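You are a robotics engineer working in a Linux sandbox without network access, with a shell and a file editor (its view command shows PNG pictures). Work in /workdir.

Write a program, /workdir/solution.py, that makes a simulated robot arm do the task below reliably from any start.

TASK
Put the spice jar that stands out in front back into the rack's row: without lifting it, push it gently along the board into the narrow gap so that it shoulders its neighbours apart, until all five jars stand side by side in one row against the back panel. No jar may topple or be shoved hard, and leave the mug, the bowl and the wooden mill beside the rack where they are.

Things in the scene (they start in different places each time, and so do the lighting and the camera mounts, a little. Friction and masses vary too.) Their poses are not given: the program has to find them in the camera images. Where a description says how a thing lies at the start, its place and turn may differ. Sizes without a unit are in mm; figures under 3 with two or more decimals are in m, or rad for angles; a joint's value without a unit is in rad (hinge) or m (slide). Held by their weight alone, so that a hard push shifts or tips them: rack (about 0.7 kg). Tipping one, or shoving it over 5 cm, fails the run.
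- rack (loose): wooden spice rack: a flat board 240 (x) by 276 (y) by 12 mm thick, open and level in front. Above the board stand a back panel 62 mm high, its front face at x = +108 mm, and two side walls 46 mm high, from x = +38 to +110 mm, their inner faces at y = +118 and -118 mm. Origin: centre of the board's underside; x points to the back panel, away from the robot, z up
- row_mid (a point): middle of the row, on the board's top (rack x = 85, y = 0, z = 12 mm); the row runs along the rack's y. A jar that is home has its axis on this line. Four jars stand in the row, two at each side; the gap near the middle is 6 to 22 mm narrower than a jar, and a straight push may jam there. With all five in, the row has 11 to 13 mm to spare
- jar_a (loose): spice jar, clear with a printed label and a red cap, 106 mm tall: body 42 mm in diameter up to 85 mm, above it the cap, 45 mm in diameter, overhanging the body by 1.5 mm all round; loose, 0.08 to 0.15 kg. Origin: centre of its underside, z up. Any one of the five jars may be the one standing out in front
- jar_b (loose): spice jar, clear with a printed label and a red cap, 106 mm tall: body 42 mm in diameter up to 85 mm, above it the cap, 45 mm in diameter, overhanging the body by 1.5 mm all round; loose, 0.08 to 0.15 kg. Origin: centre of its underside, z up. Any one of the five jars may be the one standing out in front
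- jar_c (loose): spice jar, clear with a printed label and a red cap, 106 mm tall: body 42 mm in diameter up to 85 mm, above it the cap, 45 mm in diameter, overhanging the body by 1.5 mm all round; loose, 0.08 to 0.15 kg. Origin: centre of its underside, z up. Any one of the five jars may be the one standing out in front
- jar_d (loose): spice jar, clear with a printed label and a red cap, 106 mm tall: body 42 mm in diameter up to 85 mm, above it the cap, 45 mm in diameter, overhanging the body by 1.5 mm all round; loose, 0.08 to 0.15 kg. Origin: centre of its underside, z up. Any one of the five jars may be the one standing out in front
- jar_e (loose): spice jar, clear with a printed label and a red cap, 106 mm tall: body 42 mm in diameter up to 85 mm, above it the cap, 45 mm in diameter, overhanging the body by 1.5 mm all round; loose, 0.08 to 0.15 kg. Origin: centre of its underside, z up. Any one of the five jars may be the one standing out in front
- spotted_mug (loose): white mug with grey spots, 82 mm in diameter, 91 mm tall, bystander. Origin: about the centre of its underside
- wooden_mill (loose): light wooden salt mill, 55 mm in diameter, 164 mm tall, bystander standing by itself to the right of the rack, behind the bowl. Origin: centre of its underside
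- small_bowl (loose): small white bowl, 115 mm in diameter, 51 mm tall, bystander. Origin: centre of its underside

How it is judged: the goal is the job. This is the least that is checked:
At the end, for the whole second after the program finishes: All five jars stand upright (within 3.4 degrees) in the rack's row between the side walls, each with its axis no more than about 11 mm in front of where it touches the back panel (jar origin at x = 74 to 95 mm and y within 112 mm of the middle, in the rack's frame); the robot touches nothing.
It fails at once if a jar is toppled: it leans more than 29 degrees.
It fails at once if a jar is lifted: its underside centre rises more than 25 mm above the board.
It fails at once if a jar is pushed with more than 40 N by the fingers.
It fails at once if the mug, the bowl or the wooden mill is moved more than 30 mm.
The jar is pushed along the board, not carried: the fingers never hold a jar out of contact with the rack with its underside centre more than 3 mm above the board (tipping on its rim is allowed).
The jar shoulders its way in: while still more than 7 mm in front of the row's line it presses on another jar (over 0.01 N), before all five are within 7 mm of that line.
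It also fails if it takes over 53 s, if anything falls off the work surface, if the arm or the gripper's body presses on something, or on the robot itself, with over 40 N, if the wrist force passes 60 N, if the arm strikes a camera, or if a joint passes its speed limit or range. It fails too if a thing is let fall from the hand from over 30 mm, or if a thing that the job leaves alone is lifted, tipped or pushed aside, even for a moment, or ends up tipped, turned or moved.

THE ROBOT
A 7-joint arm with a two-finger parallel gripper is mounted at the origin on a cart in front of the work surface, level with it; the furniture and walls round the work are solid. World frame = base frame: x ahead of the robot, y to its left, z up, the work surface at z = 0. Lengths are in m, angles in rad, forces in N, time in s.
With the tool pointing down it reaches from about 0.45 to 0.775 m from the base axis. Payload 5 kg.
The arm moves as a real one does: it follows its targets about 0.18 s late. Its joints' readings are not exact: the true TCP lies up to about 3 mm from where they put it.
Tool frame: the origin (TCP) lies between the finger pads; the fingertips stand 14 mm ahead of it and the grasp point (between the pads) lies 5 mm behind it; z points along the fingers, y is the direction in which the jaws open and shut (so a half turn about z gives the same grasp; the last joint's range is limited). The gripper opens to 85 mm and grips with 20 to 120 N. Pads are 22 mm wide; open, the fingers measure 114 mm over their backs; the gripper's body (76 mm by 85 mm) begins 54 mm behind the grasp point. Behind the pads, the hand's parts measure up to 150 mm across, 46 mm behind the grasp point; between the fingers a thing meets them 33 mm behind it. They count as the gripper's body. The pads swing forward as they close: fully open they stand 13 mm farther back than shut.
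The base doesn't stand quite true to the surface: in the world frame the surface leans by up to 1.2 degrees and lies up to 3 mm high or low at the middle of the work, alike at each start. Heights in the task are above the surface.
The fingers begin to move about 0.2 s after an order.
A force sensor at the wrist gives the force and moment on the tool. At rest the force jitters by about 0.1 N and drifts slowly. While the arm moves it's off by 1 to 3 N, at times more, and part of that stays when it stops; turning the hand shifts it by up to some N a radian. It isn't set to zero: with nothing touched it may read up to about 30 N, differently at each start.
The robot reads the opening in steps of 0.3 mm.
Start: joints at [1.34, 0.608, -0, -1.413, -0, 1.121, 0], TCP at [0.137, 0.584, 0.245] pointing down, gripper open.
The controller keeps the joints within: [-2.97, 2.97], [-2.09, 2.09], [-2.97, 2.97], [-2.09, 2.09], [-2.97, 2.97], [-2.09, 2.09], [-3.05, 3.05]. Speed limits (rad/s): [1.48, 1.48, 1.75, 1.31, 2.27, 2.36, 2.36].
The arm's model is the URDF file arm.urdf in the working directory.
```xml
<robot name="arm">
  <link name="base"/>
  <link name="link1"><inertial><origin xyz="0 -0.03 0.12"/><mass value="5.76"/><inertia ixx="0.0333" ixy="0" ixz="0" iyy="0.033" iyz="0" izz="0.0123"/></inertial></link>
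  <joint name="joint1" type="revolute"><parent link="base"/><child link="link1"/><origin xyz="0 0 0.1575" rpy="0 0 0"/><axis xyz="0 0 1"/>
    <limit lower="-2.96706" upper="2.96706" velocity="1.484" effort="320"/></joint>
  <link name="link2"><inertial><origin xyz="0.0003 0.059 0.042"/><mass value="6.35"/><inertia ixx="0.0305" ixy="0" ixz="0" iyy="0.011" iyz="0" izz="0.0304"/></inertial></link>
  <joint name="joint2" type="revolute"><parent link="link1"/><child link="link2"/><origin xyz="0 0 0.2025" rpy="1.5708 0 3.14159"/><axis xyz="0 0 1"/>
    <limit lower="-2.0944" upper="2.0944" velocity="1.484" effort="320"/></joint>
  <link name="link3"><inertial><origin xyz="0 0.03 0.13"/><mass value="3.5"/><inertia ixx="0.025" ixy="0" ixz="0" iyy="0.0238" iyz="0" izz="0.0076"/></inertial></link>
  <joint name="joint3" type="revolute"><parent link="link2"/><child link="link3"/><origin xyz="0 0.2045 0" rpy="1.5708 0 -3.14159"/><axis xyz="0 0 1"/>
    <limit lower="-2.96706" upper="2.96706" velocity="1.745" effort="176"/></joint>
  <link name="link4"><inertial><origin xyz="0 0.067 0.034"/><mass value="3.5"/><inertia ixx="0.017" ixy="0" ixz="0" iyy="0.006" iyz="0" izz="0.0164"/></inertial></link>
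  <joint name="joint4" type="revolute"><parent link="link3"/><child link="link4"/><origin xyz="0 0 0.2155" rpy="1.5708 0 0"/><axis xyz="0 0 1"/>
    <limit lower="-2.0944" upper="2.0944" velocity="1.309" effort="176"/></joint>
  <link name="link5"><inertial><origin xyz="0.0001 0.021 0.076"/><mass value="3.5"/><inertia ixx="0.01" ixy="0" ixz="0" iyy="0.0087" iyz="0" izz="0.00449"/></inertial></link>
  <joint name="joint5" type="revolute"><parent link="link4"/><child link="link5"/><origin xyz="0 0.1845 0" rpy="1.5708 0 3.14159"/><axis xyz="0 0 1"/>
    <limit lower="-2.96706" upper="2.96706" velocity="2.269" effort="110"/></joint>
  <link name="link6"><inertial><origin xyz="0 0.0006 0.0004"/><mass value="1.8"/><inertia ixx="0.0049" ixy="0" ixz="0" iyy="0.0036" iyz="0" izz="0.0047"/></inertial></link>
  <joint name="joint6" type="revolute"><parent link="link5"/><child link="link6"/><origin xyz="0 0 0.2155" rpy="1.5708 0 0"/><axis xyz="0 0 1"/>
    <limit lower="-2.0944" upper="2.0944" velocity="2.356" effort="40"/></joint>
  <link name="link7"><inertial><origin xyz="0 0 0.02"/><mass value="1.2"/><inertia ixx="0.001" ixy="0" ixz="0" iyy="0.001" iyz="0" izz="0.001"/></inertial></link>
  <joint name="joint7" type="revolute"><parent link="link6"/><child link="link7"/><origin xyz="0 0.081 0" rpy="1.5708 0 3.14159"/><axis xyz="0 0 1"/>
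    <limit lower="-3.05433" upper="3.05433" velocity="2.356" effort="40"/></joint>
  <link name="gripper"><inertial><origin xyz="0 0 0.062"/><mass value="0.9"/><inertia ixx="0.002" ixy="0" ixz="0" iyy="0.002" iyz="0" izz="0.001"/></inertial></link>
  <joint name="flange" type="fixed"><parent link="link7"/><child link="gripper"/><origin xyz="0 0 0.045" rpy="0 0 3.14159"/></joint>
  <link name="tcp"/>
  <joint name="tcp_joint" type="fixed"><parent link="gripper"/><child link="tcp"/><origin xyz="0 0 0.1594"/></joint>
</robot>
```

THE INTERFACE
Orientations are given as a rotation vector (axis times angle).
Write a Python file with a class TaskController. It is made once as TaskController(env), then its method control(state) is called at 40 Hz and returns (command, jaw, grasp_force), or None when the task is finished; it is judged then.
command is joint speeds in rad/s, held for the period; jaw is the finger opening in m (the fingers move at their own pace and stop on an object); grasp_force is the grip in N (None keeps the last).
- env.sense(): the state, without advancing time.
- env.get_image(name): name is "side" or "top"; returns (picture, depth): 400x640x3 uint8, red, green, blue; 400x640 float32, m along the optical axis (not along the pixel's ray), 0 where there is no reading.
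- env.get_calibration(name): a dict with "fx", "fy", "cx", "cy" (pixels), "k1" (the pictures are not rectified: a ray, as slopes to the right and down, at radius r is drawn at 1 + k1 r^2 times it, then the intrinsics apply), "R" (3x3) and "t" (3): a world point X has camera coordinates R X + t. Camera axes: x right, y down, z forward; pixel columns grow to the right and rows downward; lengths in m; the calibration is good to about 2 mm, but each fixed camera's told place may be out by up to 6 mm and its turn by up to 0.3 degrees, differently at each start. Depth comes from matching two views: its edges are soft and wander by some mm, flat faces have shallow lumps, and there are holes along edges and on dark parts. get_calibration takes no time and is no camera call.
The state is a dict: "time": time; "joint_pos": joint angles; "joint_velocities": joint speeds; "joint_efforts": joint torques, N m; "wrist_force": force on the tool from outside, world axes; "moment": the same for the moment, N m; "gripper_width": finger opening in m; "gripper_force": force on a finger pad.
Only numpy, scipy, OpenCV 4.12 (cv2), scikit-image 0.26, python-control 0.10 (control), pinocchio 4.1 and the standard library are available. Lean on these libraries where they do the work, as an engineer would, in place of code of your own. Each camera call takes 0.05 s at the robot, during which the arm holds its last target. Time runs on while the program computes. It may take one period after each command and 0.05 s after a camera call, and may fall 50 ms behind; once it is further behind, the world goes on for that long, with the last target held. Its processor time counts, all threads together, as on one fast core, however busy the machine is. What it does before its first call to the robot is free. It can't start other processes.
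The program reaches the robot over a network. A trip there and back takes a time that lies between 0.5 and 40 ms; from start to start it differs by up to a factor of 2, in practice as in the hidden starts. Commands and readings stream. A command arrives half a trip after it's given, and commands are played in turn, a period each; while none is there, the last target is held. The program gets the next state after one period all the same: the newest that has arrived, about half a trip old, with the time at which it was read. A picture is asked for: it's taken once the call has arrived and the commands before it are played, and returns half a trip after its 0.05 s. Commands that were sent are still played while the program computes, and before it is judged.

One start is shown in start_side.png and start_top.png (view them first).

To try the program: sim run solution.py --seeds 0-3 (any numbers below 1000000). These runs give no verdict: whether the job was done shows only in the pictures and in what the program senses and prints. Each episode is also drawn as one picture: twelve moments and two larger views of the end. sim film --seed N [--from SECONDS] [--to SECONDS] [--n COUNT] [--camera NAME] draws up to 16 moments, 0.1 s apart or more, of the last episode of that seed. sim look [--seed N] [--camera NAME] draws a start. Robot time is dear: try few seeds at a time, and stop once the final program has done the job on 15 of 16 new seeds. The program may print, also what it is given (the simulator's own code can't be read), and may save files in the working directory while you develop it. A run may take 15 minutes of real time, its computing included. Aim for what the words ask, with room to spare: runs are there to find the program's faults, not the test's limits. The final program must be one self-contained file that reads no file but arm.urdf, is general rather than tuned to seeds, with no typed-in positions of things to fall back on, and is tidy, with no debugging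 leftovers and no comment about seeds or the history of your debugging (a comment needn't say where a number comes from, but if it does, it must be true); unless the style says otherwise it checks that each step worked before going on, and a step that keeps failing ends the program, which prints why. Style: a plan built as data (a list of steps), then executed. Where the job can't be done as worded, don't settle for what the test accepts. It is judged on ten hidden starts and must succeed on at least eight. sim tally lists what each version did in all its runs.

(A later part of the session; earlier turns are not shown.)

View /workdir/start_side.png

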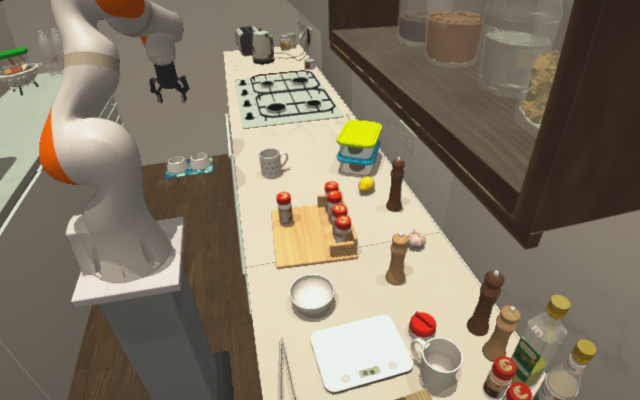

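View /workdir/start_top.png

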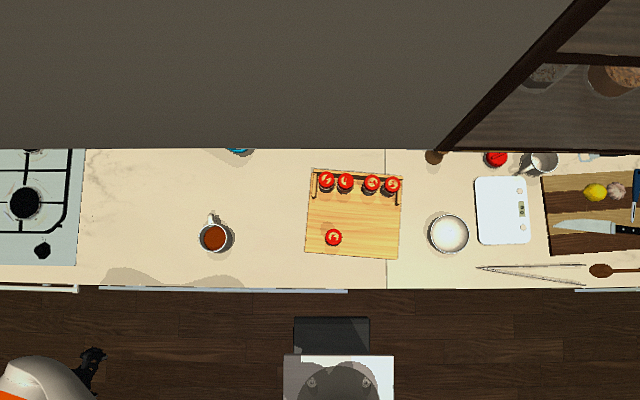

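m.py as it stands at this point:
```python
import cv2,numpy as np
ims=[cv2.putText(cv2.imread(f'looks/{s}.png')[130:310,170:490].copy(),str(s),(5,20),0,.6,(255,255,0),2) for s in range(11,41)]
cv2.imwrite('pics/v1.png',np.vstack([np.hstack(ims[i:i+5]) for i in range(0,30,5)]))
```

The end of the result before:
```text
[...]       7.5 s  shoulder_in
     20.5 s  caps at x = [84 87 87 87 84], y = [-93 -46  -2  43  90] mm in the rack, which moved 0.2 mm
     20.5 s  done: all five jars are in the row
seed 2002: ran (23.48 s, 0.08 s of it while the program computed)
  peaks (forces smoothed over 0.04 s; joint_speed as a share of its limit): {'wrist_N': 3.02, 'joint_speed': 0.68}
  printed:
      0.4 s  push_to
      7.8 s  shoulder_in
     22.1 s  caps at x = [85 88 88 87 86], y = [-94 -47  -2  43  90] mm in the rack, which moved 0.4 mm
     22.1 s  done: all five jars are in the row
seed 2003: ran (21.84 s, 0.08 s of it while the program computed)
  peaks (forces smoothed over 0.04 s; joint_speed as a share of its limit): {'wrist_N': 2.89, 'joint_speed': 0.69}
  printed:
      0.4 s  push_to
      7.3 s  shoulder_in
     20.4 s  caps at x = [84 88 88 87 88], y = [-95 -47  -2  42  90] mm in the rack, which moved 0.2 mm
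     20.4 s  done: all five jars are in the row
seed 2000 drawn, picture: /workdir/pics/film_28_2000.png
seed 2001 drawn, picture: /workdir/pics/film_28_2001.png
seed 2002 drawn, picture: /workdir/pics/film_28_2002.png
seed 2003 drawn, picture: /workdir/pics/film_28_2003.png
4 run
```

```bash
cd /workdir; sim run solution.py --seeds 2004-2015 | grep -v -e withdraw -e check_row -e drawn -e printed; sim tally; cat > m.py <<'E'
import cv2,numpy as np,glob
T=[];S=[]
for s in range(2000,2016):
    im=cv2.imread(sorted(glob.glob(f'pics/film_*_{s}.png'))[-1])
    T.append(np.hstack([cv2.putText(cv2.resize(im[835:1005,170:480],None,fx=1,fy=1),str(s),(5,20),0,.6,(255,255,0),2),im[820:990,820:990]]))
cv2.imwrite('pics/v1.png',np.vstack([np.hstack(T[i:i+4]) for i in range(0,16,4)]))
E
python m.py
```

View /workdir/pics/v1.png

```bash
cd /workdir; sed -n '225,600p' solution.py
```

```text
seed 2004: ran (22.92 s, 0.15 s of it while the program computed)
  peaks (forces smoothed over 0.04 s; joint_speed as a share of its limit): {'wrist_N': 3.37, 'joint_speed': 0.69}
      0.4 s  push_to
      8.1 s  shoulder_in
     21.5 s  caps at x = [85 88 88 88 86], y = [-93 -48  -2  43  89] mm in the rack, which moved 0.1 mm
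     21.5 s  done: all five jars are in the row
seed 2005: ran (21.27 s, 0.08 s of it while the program computed)
  peaks (forces smoothed over 0.04 s; joint_speed as a share of its limit): {'wrist_N': 3.24, 'joint_speed': 0.69}
      0.4 s  push_to
      6.7 s  shoulder_in
     19.9 s  caps at x = [85 90 89 90 85], y = [-93 -45   0  45  92] mm in the rack, which moved 0.2 mm
     19.9 s  done: all five jars are in the row
seed 2006: ran (21.87 s, 0.17 s of it while the program computed)
  peaks (forces smoothed over 0.04 s; joint_speed as a share of its limit): {'wrist_N': 3.75, 'joint_speed': 0.68}
      0.4 s  push_to
      7.0 s  shoulder_in
     20.4 s  caps at x = [85 87 88 87 84], y = [-93 -45   0  44  92] mm in the rack, which moved 0.2 mm
     20.4 s  done: all five jars are in the row
seed 2007: ran (22.53 s, 0.05 s of it while the program computed)
  peaks (forces smoothed over 0.04 s; joint_speed as a share of its limit): {'wrist_N': 2.76, 'joint_speed': 0.69}
      0.4 s  push_to
      8.0 s  shoulder_in
     21.1 s  caps at x = [86 88 88 88 84], y = [-94 -46  -1  44  92] mm in the rack, which moved 0.3 mm
     21.1 s  done: all five jars are in the row
seed 2008: ran (30.16 s, 0.12 s of it while the program computed)
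  peaks (forces smoothed over 0.04 s; joint_speed as a share of its limit): {'wrist_N': 3.72, 'joint_speed': 0.65}
      0.3 s  push_to
      6.9 s  shoulder_in
     14.0 s  failed: the jar is not at the fingertips
     17.4 s  shoulder_in
     28.7 s  caps at x = [85 88 88 88 83], y = [-93 -44   0  45  93] mm in the rack, which moved 0.1 mm
     28.7 s  done: all five jars are in the row
seed 2009: ran (22.28 s, 0.05 s of it while the program computed)
  peaks (forces smoothed over 0.04 s; joint_speed as a share of its limit): {'wrist_N': 3.23, 'joint_speed': 0.69}
      0.3 s  push_to
      7.8 s  shoulder_in
     20.9 s  caps at x = [85 88 89 89 85], y = [-95 -47  -2  43  91] mm in the rack, which moved 0.2 mm
     20.9 s  done: all five jars are in the row
seed 2010: ran (25.72 s)
  peaks (forces smoothed over 0.04 s; joint_speed as a share of its limit): {'wrist_N': 3.79, 'joint_speed': 0.69}
      0.3 s  push_to
      9.1 s  shoulder_in
     24.3 s  caps at x = [87 88 88 88 87], y = [-95 -46  -2  43  92] mm in the rack, which moved 0.0 mm
     24.3 s  done: all five jars are in the row
seed 2011: ran (22.57 s, 0.08 s of it while the program computed)
  peaks (forces smoothed over 0.04 s; joint_speed as a share of its limit): {'wrist_N': 2.63, 'joint_speed': 0.69}
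      0.4 s  push_to
      7.8 s  shoulder_in
     21.2 s  caps at x = [86 87 87 87 85], y = [-92 -45   0  44  92] mm in the rack, which moved 0.5 mm
     21.2 s  done: all five jars are in the row
seed 2012: ran (24.99 s, 0.06 s of it while the program computed)
  peaks (forces smoothed over 0.04 s; joint_speed as a share of its limit): {'wrist_N': 2.68, 'joint_speed': 0.69}
      0.4 s  push_to
      9.0 s  shoulder_in
     23.6 s  caps at x = [83 86 87 86 86], y = [-95 -46  -2  43  92] mm in the rack, which moved 0.4 mm
     23.6 s  done: all five jars are in the row
seed 2013: ran (21.82 s, 0.05 s of it while the program computed)
  peaks (forces smoothed over 0.04 s; joint_speed as a share of its limit): {'wrist_N': 2.62, 'joint_speed': 0.68}
      0.4 s  push_to
      7.4 s  shoulder_in
     20.4 s  caps at x = [84 87 88 88 86], y = [-92 -45   0  44  92] mm in the rack, which moved 0.3 mm
     20.4 s  done: all five jars are in the row
seed 2014: ran (21.31 s)
  peaks (forces smoothed over 0.04 s; joint_speed as a share of its limit): {'wrist_N': 3.84, 'joint_speed': 0.69}
      0.3 s  push_to
      6.8 s  shoulder_in
     19.9 s  caps at x = [85 85 88 88 86], y = [-92 -44   1  45  94] mm in the rack, which moved 0.0 mm
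     19.9 s  done: all five jars are in the row
seed 2015: ran (22.82 s, 0.05 s of it while the program computed)
  peaks (forces smoothed over 0.04 s; joint_speed as a share of its limit): {'wrist_N': 2.8, 'joint_speed': 0.69}
      0.4 s  push_to
      7.4 s  shoulder_in
     21.4 s  caps at x = [87 87 87 84 82], y = [-95 -49  -4  42  89] mm in the rack, which moved 0.3 mm
     21.4 s  done: all five jars are in the row
12 run
version 1, grab.py: 6 runs, on seeds 0-5; peak wrist force 0 N, highest fall 0 mm, largest shift of a thing to be left alone 0 mm
version 2, photo.py: 1 runs, on seeds 0; peak wrist force 4 N, highest fall 0 mm, largest shift of a thing to be left alone 0 mm
version 3, dev.py: 2 runs, on seeds 1,4; peak wrist force 3 N, highest fall 0 mm, largest shift of a thing to be left alone 0 mm
version 4, dev.py: 4 runs, on seeds 3,12,17,38; peak wrist force 5 N, highest fall 0 mm, largest shift of a thing to be left alone 0 mm
version 5, fa.py: 1 runs, on seeds 1; peak wrist force 3 N, highest fall 0 mm, largest shift of a thing to be left alone 0 mm
version 6, fb.py: 1 runs, on seeds 4; peak wrist force 4 N, highest fall 0 mm, largest shift of a thing to be left alone 0 mm
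version 7, fa.py: 1 runs, on seeds 5; peak wrist force 3 N, highest fall 0 mm, largest shift of a thing to be left alone 0 mm
version 8, solution.py: 8 runs, on seeds 1000-1007; peak wrist force 4 N, highest fall 0 mm, largest shift of a thing to be left alone 0 mm
version 9, solution.py as it stands: 16 runs, on seeds 2000-2015; peak wrist force 4 N, highest fall 0 mm, largest shift of a thing to be left alone 0 mm
```

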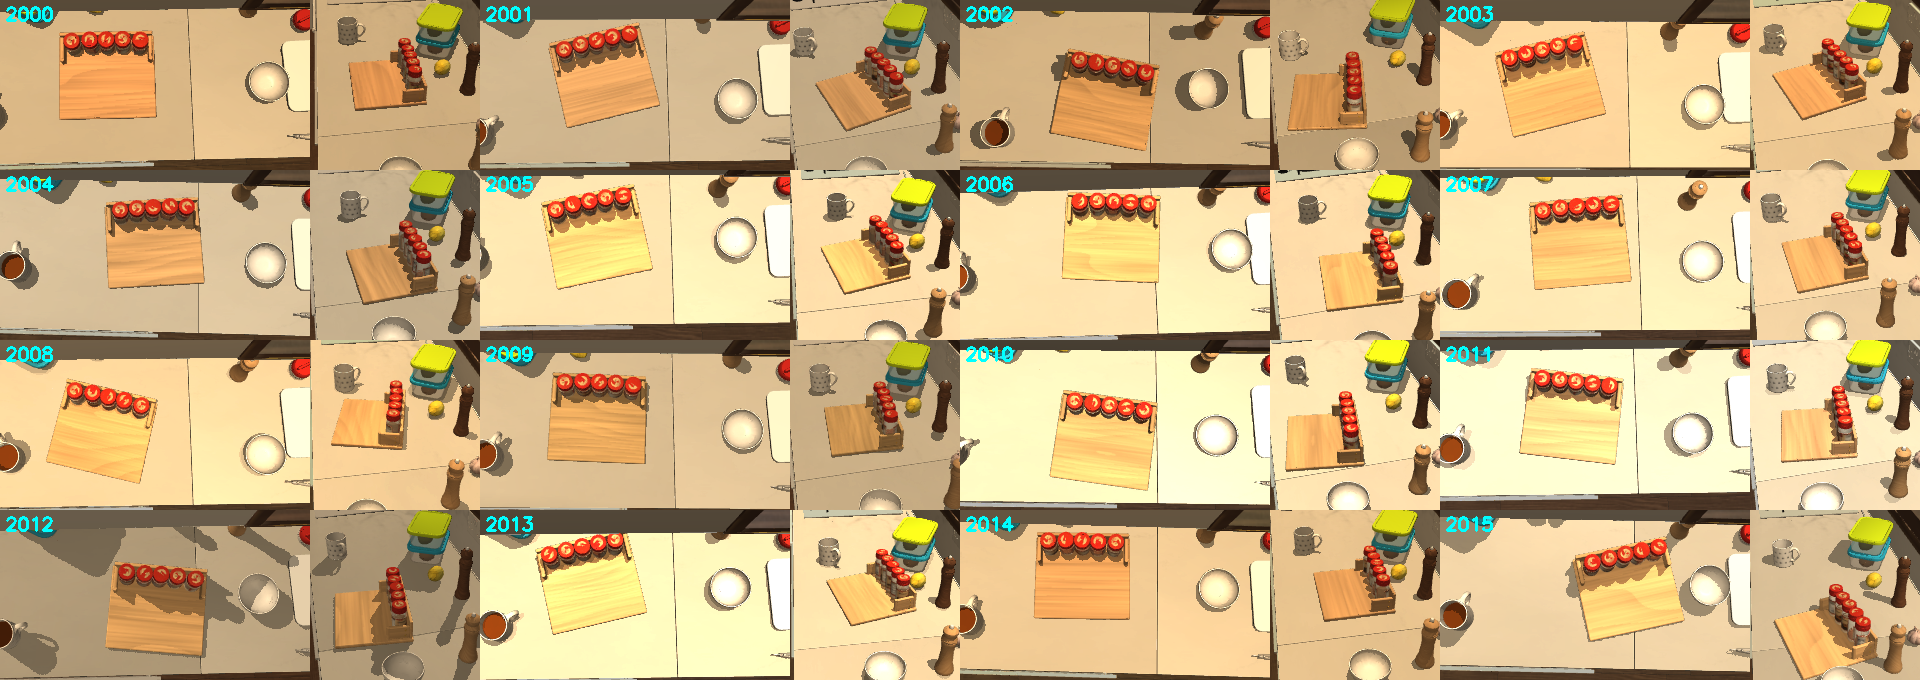

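```text
        if np.sum(self.row[:, 1] < self.stray[1]) != 2 and self.depth_to_go() < CAP_RADIUS:
            return self.stray[1]
        return np.interp(depth, [0.010, 0.028], [self.row[[0, 3], 1].mean(), self.row[1:3, 1].mean()])


# ---------------------------------------------------------------- the hand as a pusher

NEST_WIDTH = 0.028                  # level distance between the two fingertip corners that touch the jar
NEST_DEPTH = np.sqrt(JAR_RADIUS ** 2 - (NEST_WIDTH / 2) ** 2)
TIP = np.array([0.011, 0, 0.013])   # the point between those corners, in the tool frame
WRIST = np.array([0, 0, -0.2854])   # the wrist's centre, in the tool frame
SHOULDER = np.array([0, 0, 0.36])
MIN_REACH = 0.419                   # shoulder to wrist, with the elbow just short of its limit
LEAN = np.radians(22)               # backwards, to keep the knuckles off the jar
TILTS = np.radians(np.linspace(0, 45, 16))      # away from the base, where the wrist would come too close
PUSH_TILT = np.radians(4)           # the tilt that a push should stay within
ROLLS = np.radians([0, 15, -15, 25, -25, 30, -30, 35, -35, 40, -40])
RISE = 0.135                        # takes the fingertips over the caps
FAR_BACK, NEAR_BACK = 0.022, 0.008  # stand-off from the jar before and after the hand has met it

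# Cross-sections of hand and wrist along the tool's z: (z, half width in x, half width in y)
HAND_SECTIONS = [(0.013, 0.011, 0.024), (-0.022, 0.011, 0.031), (-0.035, 0.020, 0.050),
                 (-0.060, 0.020, 0.062), (-0.085, 0.020, 0.072), (-0.110, 0.038, 0.042),
                 (-0.140, 0.038, 0.038), (-0.170, 0.050, 0.050), (-0.210, 0.060, 0.060)]
HAND_OUTLINE = np.array([(i * x, j * y, z) for z, x, y in HAND_SECTIONS
                         for i, j in product((-1, 0, 1), repeat=2)])


class Stance(NamedTuple):
    """Where the hand is, in terms of a jar at (x, y) that it would push towards `heading`.

    All is in the rack's frame. The hand stands `back` behind and `rise` above touching the
    jar. A `roll` about the heading swings the wrist aside, so the arm reaches closer to its base.
    """
    x: float
    y: float
    heading: float
    roll: float
    back: float = 0.0
    rise: float = 0.0

    def at(self, xy):
        """The same posture, touching a jar at xy."""
        return Stance(*xy, self.heading, self.roll)


def tool_poses(scene, stances, offset=0.0):
    """TCP positions and rotations for an array of stances, and the tilt each needs (NaN: out of reach)."""
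    x, y, heading, roll, back, rise = np.atleast_2d(stances).T
    xy = scene.rack.to_world(np.c_[x, y] - (NEST_DEPTH + back)[:, None] * unit(heading)) + offset
    over_board = 0.021 + 0.025 * np.sin(roll) ** 2      # a rolled hand's lower finger needs room
    tip = np.c_[xy, plane_height(scene.counter, xy) + BOARD_TOP + over_board + rise]
    hand = Rotation.from_euler("ZXY", np.c_[heading + scene.rack.yaw, np.pi + roll, np.full_like(x, LEAN)])
    to_wrist = hand.apply(WRIST - TIP)
    axis = np.cross([0, 0, 1], tip + to_wrist)
    axis /= np.linalg.norm(axis, axis=1, keepdims=True)
    tilted = Rotation.from_rotvec((axis[:, None] * TILTS[:, None]).reshape(-1, 3))
    wrists = tip[:, None] + tilted.apply(np.repeat(to_wrist, len(TILTS), axis=0)).reshape(len(tip), -1, 3)
    reaches = np.maximum.accumulate(np.linalg.norm(wrists - SHOULDER, axis=2), axis=1)
    tilt = np.array([np.interp(MIN_REACH, reach, TILTS, right=np.nan) for reach in reaches])
    rotation = (Rotation.from_rotvec(axis * np.nan_to_num(tilt)[:, None]) * hand).as_matrix()
    return tip - rotation @ TIP, rotation, tilt


def feasible(scene, stances, max_tilt=PUSH_TILT):
    """Whether the arm reaches all these stances with little tilt, clear of other things."""
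    position, rotation, tilt = tool_poses(scene, stances)
    outline = position[:, None] + np.einsum("nij,kj->nki", rotation, HAND_OUTLINE)
    allowance = 1.2 * stances[:, 4] / -WRIST[2]     # more tilt does no harm while standing back
    return np.all(tilt <= max_tilt + allowance) and scene.clear(outline.reshape(-1, 3))


# ---------------------------------------------------------------- the arm

DT = 0.025
SETTLE_TIME = 0.35
BUMP_FORCE, BUMP_TIME = 18.0, 0.3   # a change this sudden is a collision, not the sensor's shifting zero
REST_WEIGHTS = np.array([0, 0, 1.0, 0, 0.06, 0, 0.06])  # keep the elbow up and the wrist untwisted


class Arm:
    """Joint targets, inverse kinematics and joint moves. A move is a generator of commands."""

    def __init__(self):
        self.model = pin.buildModelFromUrdf("arm.urdf")
        self.data = self.model.createData()
        self.tcp = self.model.getFrameId("tcp")
        self.state = self.target = None
        self.jaw = NEST_WIDTH

    def solve(self, position, rotation, q, iterations, relax):
        """Joints for a TCP pose, from the guess q.

        The spare freedom seeks its rest by at most `relax` per joint and iteration.
        """
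        for _ in range(iterations):
            jacobian = pin.computeFrameJacobian(self.model, self.data, q, self.tcp, pin.LOCAL_WORLD_ALIGNED)
            pose = pin.updateFramePlacement(self.model, self.data, self.tcp)
            error = np.r_[position - pose.translation, pin.log3(rotation @ pose.rotation.T)]
            weights = REST_WEIGHTS * (1 + (q / 2.0) ** 6)
            mobility = 1 / (weights + 1)
            gram = (jacobian * mobility) @ jacobian.T + 1e-6 * np.eye(6)
            inverse = (jacobian * mobility).T @ np.linalg.inv(gram)
            drift = (inverse @ jacobian - np.eye(7)) @ (mobility * weights * q)
            q = q + limited(inverse @ error, 0.3) + limited(drift, relax)
        if np.linalg.norm(error) > 0.01 or np.any(np.abs(q) > self.model.upperPositionLimit - 0.01):
            raise Failure("the arm's joints cannot take the pose needed")
        return q

    def command(self, q):
        speed, self.target = (q - self.target) / DT, q
        return speed, self.jaw, None

    def settle(self):
        """Wait for the arm to catch up; returns the wrist force at rest."""
        forces = deque(maxlen=4)
        for _ in range(round(SETTLE_TIME / DT)):
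            yield self.command(self.target)
            forces.append(self.state["wrist_force"])
        return np.mean(forces, axis=0)

    def follow(self, joints, duration):
        """Ease from the present target through these joint positions, slower if the joints need it."""
        path = PchipInterpolator(np.linspace(0, 1, len(joints) + 1), [self.target, *joints])
        u = np.linspace(0, 1, 100)
        rates = np.abs(path(u * u * (3 - 2 * u), 1)) * (6 * u * (1 - u))[:, None]
        duration = max(duration, np.max(rates / self.model.velocityLimit) / 0.7)
        forces = deque(maxlen=round(BUMP_TIME / DT))
        for u in np.linspace(0, 1, int(duration / DT) + 2)[1:]:
            forces.append(self.state["wrist_force"])
            if np.linalg.norm(forces[-1] - forces[0]) > BUMP_FORCE:
                raise Abort("the hand ran into something")
            yield self.command(path(u * u * (3 - 2 * u)))


# ---------------------------------------------------------------- the plan

GATE_DEPTHS = (0.046, 0.058, 0.070)     # how far before the row's line the jar may be lined up
SKEW = np.radians(20)                   # how far the hand may face aside and still keep the jar nested
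# The skews and the tilt allowed; each entry is tried only if those before it give no route
LEEWAYS = [([0.0], PUSH_TILT), ([0.0, SKEW, -SKEW], PUSH_TILT), ([0.0, SKEW, -SKEW], 2 * PUSH_TILT)]


class Step(NamedTuple):
    action: str
    args: tuple = ()


def choose_posture(scene, start, end, skews, max_tilt):
    """The mildest (roll, skew) that serves for a straight push from start to end, or None."""
    for skew, roll in product(skews, ROLLS):
        first = Stance(*start, bearing(end - start) + skew, roll)
        stances = np.vstack([first._replace(back=FAR_BACK), np.linspace(first, first.at(end), 5)])
        if feasible(scene, stances, max_tilt):
            return roll, skew
    return None


def routes_to_gap(scene):
    """Candidate routes, best first: lists of points from the jar to a place before the gap."""
    jar, lane = scene.stray, scene.lane(GATE_DEPTHS[0])
    if jar[0] > ROW_X - 0.055 and abs(jar[1] - lane) < 0.010:
        yield [jar]
    gates = [np.array([ROW_X - depth, lane]) for depth in GATE_DEPTHS]
    yield from ([jar, gate] for gate in gates if gate[0] > jar[0] + 0.01)
    vias = [jar + length * unit(angle) for length, angle in
            product(np.arange(0.03, 0.14, 0.015), np.radians(np.arange(-112, 113, 8)))]
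    vias = [via for via in vias if np.all(np.abs(via) < BOARD_HALF - 0.035) and via[0] < gates[0][0] - 0.015]
    vias.sort(key=lambda via: np.linalg.norm(via - jar) + np.linalg.norm(gates[0] - via))
    yield from ([jar, via, gates[0]] for via in vias)


def entry_point(jar):
    """Where the hand lines up for the push into the row."""
    return np.array([min(jar[0], ROW_X - GATE_DEPTHS[0]), jar[1]])


def make_plan(scene):
    """The steps for the best route that the hand can follow."""
    for leeway, route in product(LEEWAYS, routes_to_gap(scene)):
        entry = entry_point(route[-1])
        postures = []
        for start, end in [*zip(route, route[1:]), (entry, entry + [0.002, 0])]:
            postures.append(choose_posture(scene, start, end, *leeway))
            if postures[-1] is None:
                break
        else:
            pushes = [Step("push_to", (end, *posture)) for end, posture in zip(route[1:], postures)]
            return [*pushes, Step("shoulder_in", postures[-1]), Step("withdraw"), Step("check_row")]
    raise Abort("no push within the arm's reach brings the jar to the gap")


# ---------------------------------------------------------------- carrying it out

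ATTEMPTS = 3
PUSH_SPEED, ENTRY_SPEED, TOUCH_SPEED = 0.05, 0.012, 0.004
FORCE_LIMITS = (2.0, 2.5, 3.0, 3.5, 4.0, 5.0, 6.0)     # for the push into the row: the next after each jam
SIDESTEP = 0.004
MAX_OFFSET = 0.014      # the most by which camera and arm can be believed to disagree
HOME_TOLERANCE = (0.007, 0.105)     # about the middle of the row, in x and y


class TaskController:
    def __init__(self, env):
        self.arm = Arm()
        self.cameras = Camera(env, "top"), Camera(env, "side")
        self.scene = None
        self.parked = None      # joint positions clear of the camera's view
        self.stance = None      # None while parked
        self.offset = np.zeros(2)   # arm's minus camera's coordinates, learnt from the nested jar
        self.met_jar = False
        self.commands = self.run()

    def control(self, state):
        self.arm.state = state
        return next(self.commands, None)

    def run(self):
        self.parked = self.arm.target = np.array(self.arm.state["joint_pos"], float)
        try:
            for _ in range(ATTEMPTS):
                try:
                    self.scene = yield from self.survey()
                    for step in make_plan(self.scene):
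                        self.report(step.action)
                        yield from getattr(self, step.action)(*step.args)
                    self.report("done: all five jars are in the row")
                    return
                except Failure as reason:
                    self.report(f"failed: {reason}")
                    yield from self.withdraw()
                    self.met_jar = False
            self.report(f"giving up after {ATTEMPTS} attempts")
        except (Abort, Failure) as reason:
            self.report(f"stopping: {reason}")

    def report(self, message):
        print(f"{self.arm.state['time']:5.1f} s  {message}")

    # ---- moves

    def joints_for(self, stances, q, iterations=6, relax=0.015):
        positions, rotations, tilts = tool_poses(self.scene, stances, self.offset)
        if np.isnan(tilts).any():
            raise Failure("the pose needed is out of reach")
        return [q := self.arm.solve(p, r, q, iterations, relax) for p, r in zip(positions, rotations)]

    def move(self, goal, duration):
        joints = self.joints_for(np.linspace(self.stance, goal, 16)[1:], self.arm.target)
        yield from self.arm.follow(joints, duration)
        self.stance = goal

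    def glide(self, xy):
        """Move level, in the present posture, to where the hand touches a jar at xy."""
        travel = np.linalg.norm(xy - self.stance[:2]) + self.stance.back
        yield from self.move(self.stance.at(xy), 0.3 + travel / PUSH_SPEED)

    def creep(self, goal, speed, rest_force, limit):
        """Push straight to the goal; stop early and return True if the level force passes the limit."""
        distance = np.linalg.norm(np.subtract(goal[:2], self.stance[:2]))
        stances = np.linspace(self.stance, goal, int(distance / speed / DT) + 2)[1:]
        forces = deque([rest_force] * 3, maxlen=3)
        for stance, q in zip(stances, self.joints_for(stances, self.arm.target, 2, relax=0.0)):
            yield self.arm.command(q)
            self.stance = Stance(*stance)
            forces.append(self.arm.state["wrist_force"])
            if np.linalg.norm((np.mean(forces, axis=0) - rest_force)[:2]) > limit:
                return True
        return False

    def stand_behind(self, jar, heading, roll):
        """Get behind the jar: by walking round it if there is room, else from above."""
        goal = Stance(*jar, heading, roll, NEAR_BACK if self.met_jar else FAR_BACK)
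        above = goal._replace(back=FAR_BACK, rise=RISE)
        if self.stance is not None:
            yield from self.move(self.stance._replace(back=NEAR_BACK), 0.3)
        self.arm.jaw = NEST_WIDTH / np.cos(roll)
        if self.stance is None:
            facing_counter = np.r_[0, self.parked[1:]]
            yield from self.arm.follow(self.joints_for([above], facing_counter, 60, relax=0.1), 1.5)
            self.stance = above
        elif not feasible(self.scene, np.linspace(self.stance, goal, 9)):
            yield from self.move(self.stance._replace(back=FAR_BACK, rise=RISE), 1.0)
            yield from self.move(above, 1.0)
        yield from self.move(goal, 1.2 if self.stance.rise else 0.8)

    def survey(self):
        yield from self.arm.settle()
        return Scene(*self.cameras)

    def look(self):
        yield from self.arm.settle()
        self.scene.track(self.stance[:2])

    # ---- steps

    def push_to(self, end, roll, skew):
        """Push the jar straight to a point on the board, correcting on the way if it is far."""
        scene, start = self.scene, self.scene.stray
        yield from self.stand_behind(start, bearing(end - start) + skew, roll)
        yield from self.glide(start)
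        for share in (0.7, 1.0) if np.linalg.norm(end - start) > 0.06 else (1.0,):
            aim = start + share * (end - start)
            yield from self.glide(aim)
            yield from self.look()
            self.offset = limited(self.offset + (aim - scene.stray) @ scene.rack.axes, MAX_OFFSET)
            self.stance, self.met_jar = self.stance.at(scene.stray), True

    def shoulder_in(self, roll, skew):
        """Work the jar into the gap in short pushes, until it meets the back panel.

        After a jam the hand lets go and pushes again a little to one side, then the other,
        so that the neighbours give way one at a time.
        """
        scene = self.scene
        yield from self.stand_behind(entry_point(scene.stray), skew, roll)
        yield from self.glide(scene.stray - 0.003 * unit(skew))
        for jams, limit in enumerate(FORCE_LIMITS):
            rest_force = yield from self.arm.settle()
            sidestep = SIDESTEP * (-1) ** jams if jams else 0.0
            for _ in range(8):
                depth = scene.depth_to_go()
                last = depth < 0.008
                advance = depth + 0.004 if last else min(depth - 0.004, 0.016)
                steer = scene.lane(depth - advance) + sidestep - scene.stray[1]
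                goal = [max(self.stance.x, scene.stray[0]) + advance,
                        self.stance.y + np.clip(steer, -0.4 * abs(advance), 0.4 * abs(advance))]
                speed = TOUCH_SPEED if last else ENTRY_SPEED
                blocked = yield from self.creep(self.stance.at(goal), speed, rest_force, limit)
                if blocked:
                    yield from self.move(self.stance.at([self.stance.x - 0.004, self.stance.y]), 0.15)
                yield from self.look()
                if scene.depth_to_go() < 0.003 and (blocked or last):
                    return
                if blocked:
                    break
                sidestep = 0.0
            self.report(f"jammed {1000 * scene.depth_to_go():.0f} mm short of the row")
        raise Failure("the jar stays jammed")

    def withdraw(self):
        """Back away from the jar, rise, and leave the camera's view."""
        if self.stance is not None:
            yield from self.move(self.stance._replace(back=0.03), 0.5)
            yield from self.move(self.stance._replace(rise=RISE), 0.9)
            yield from self.arm.follow([self.parked], 1.5)
            self.stance = None

    def check_row(self):
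        """Survey the rack afresh: all five jars must be on the row's line, between the walls."""
        scene = yield from self.survey()
        jars = np.vstack([scene.stray, scene.row])
        x, y = np.round(1000 * jars[np.argsort(jars[:, 1])]).astype(int).T
        shift = 1000 * np.linalg.norm(scene.rack.origin - self.scene.rack.origin)
        self.report(f"caps at x = {x}, y = {y} mm in the rack, which moved {shift:.1f} mm")
        if np.any(np.abs(jars - [ROW_X, 0]) > HOME_TOLERANCE):
            raise Failure("not all the jars are in the row")
```

```bash
cd /workdir; f=$(sim film --seed 2008 --from 11 --to 14 --n 4 --camera top); python - "$f" <<'E'
import sys,cv2,numpy as np
im=cv2.imread(sys.argv[1].split()[-1]);h,w=im.shape[0]//2,im.shape[1]//2
cv2.imwrite('pics/v1.png',np.hstack([cv2.resize(im[i*h+150:i*h+310,j*w+190:j*w+350],None,fx=3,fy=3,interpolation=2) for i in(0,1) for j in(0,1)]))
E
```

View /workdir/pics/v1.png

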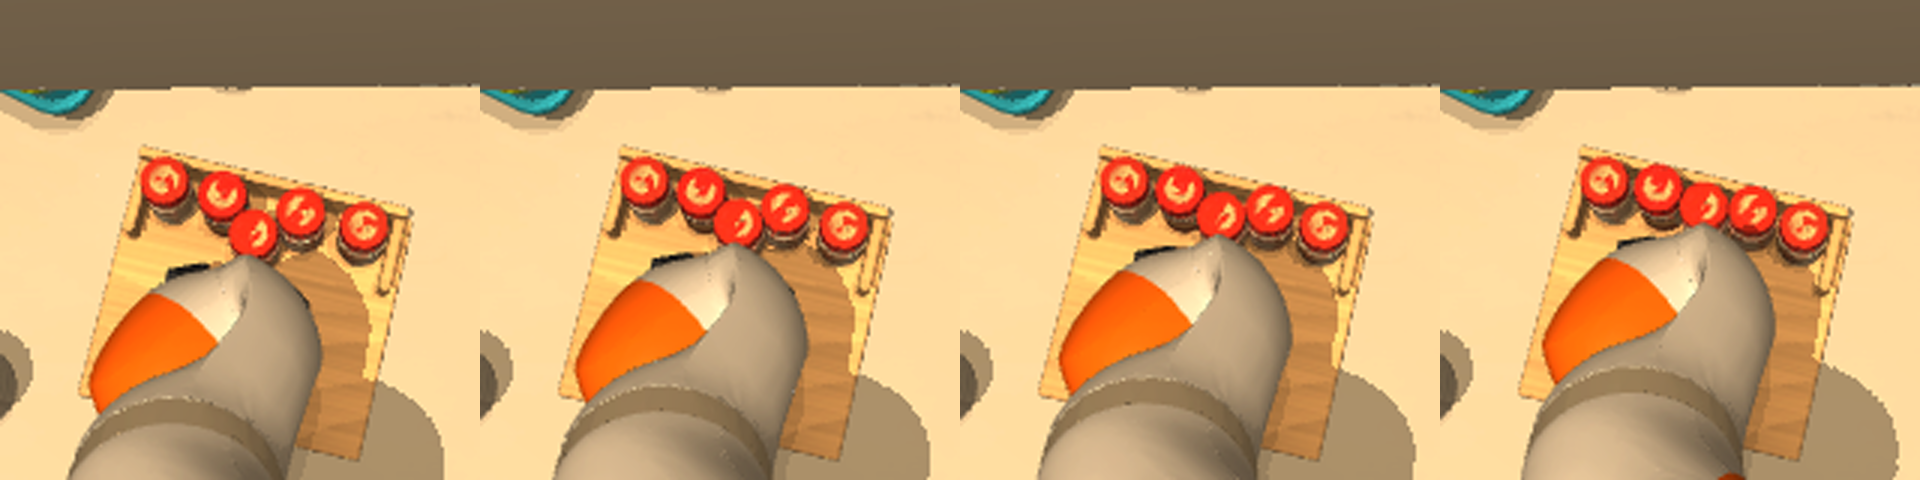

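```bash
cd /workdir; rm -rf data looks __pycache__ mc*.txt photo.pkl; find . -maxdepth 1 -name '*.py' ! -name solution.py -delete; ls; sim tally | tail -1
```

```text
arm.urdf
pics
solution.py
start_side.png
start_top.png
version 9, solution.py as it stands: 16 runs, on seeds 2000-2015; peak wrist force 4 N, highest fall 0 mm, largest shift of a thing to be left alone 0 mm
```

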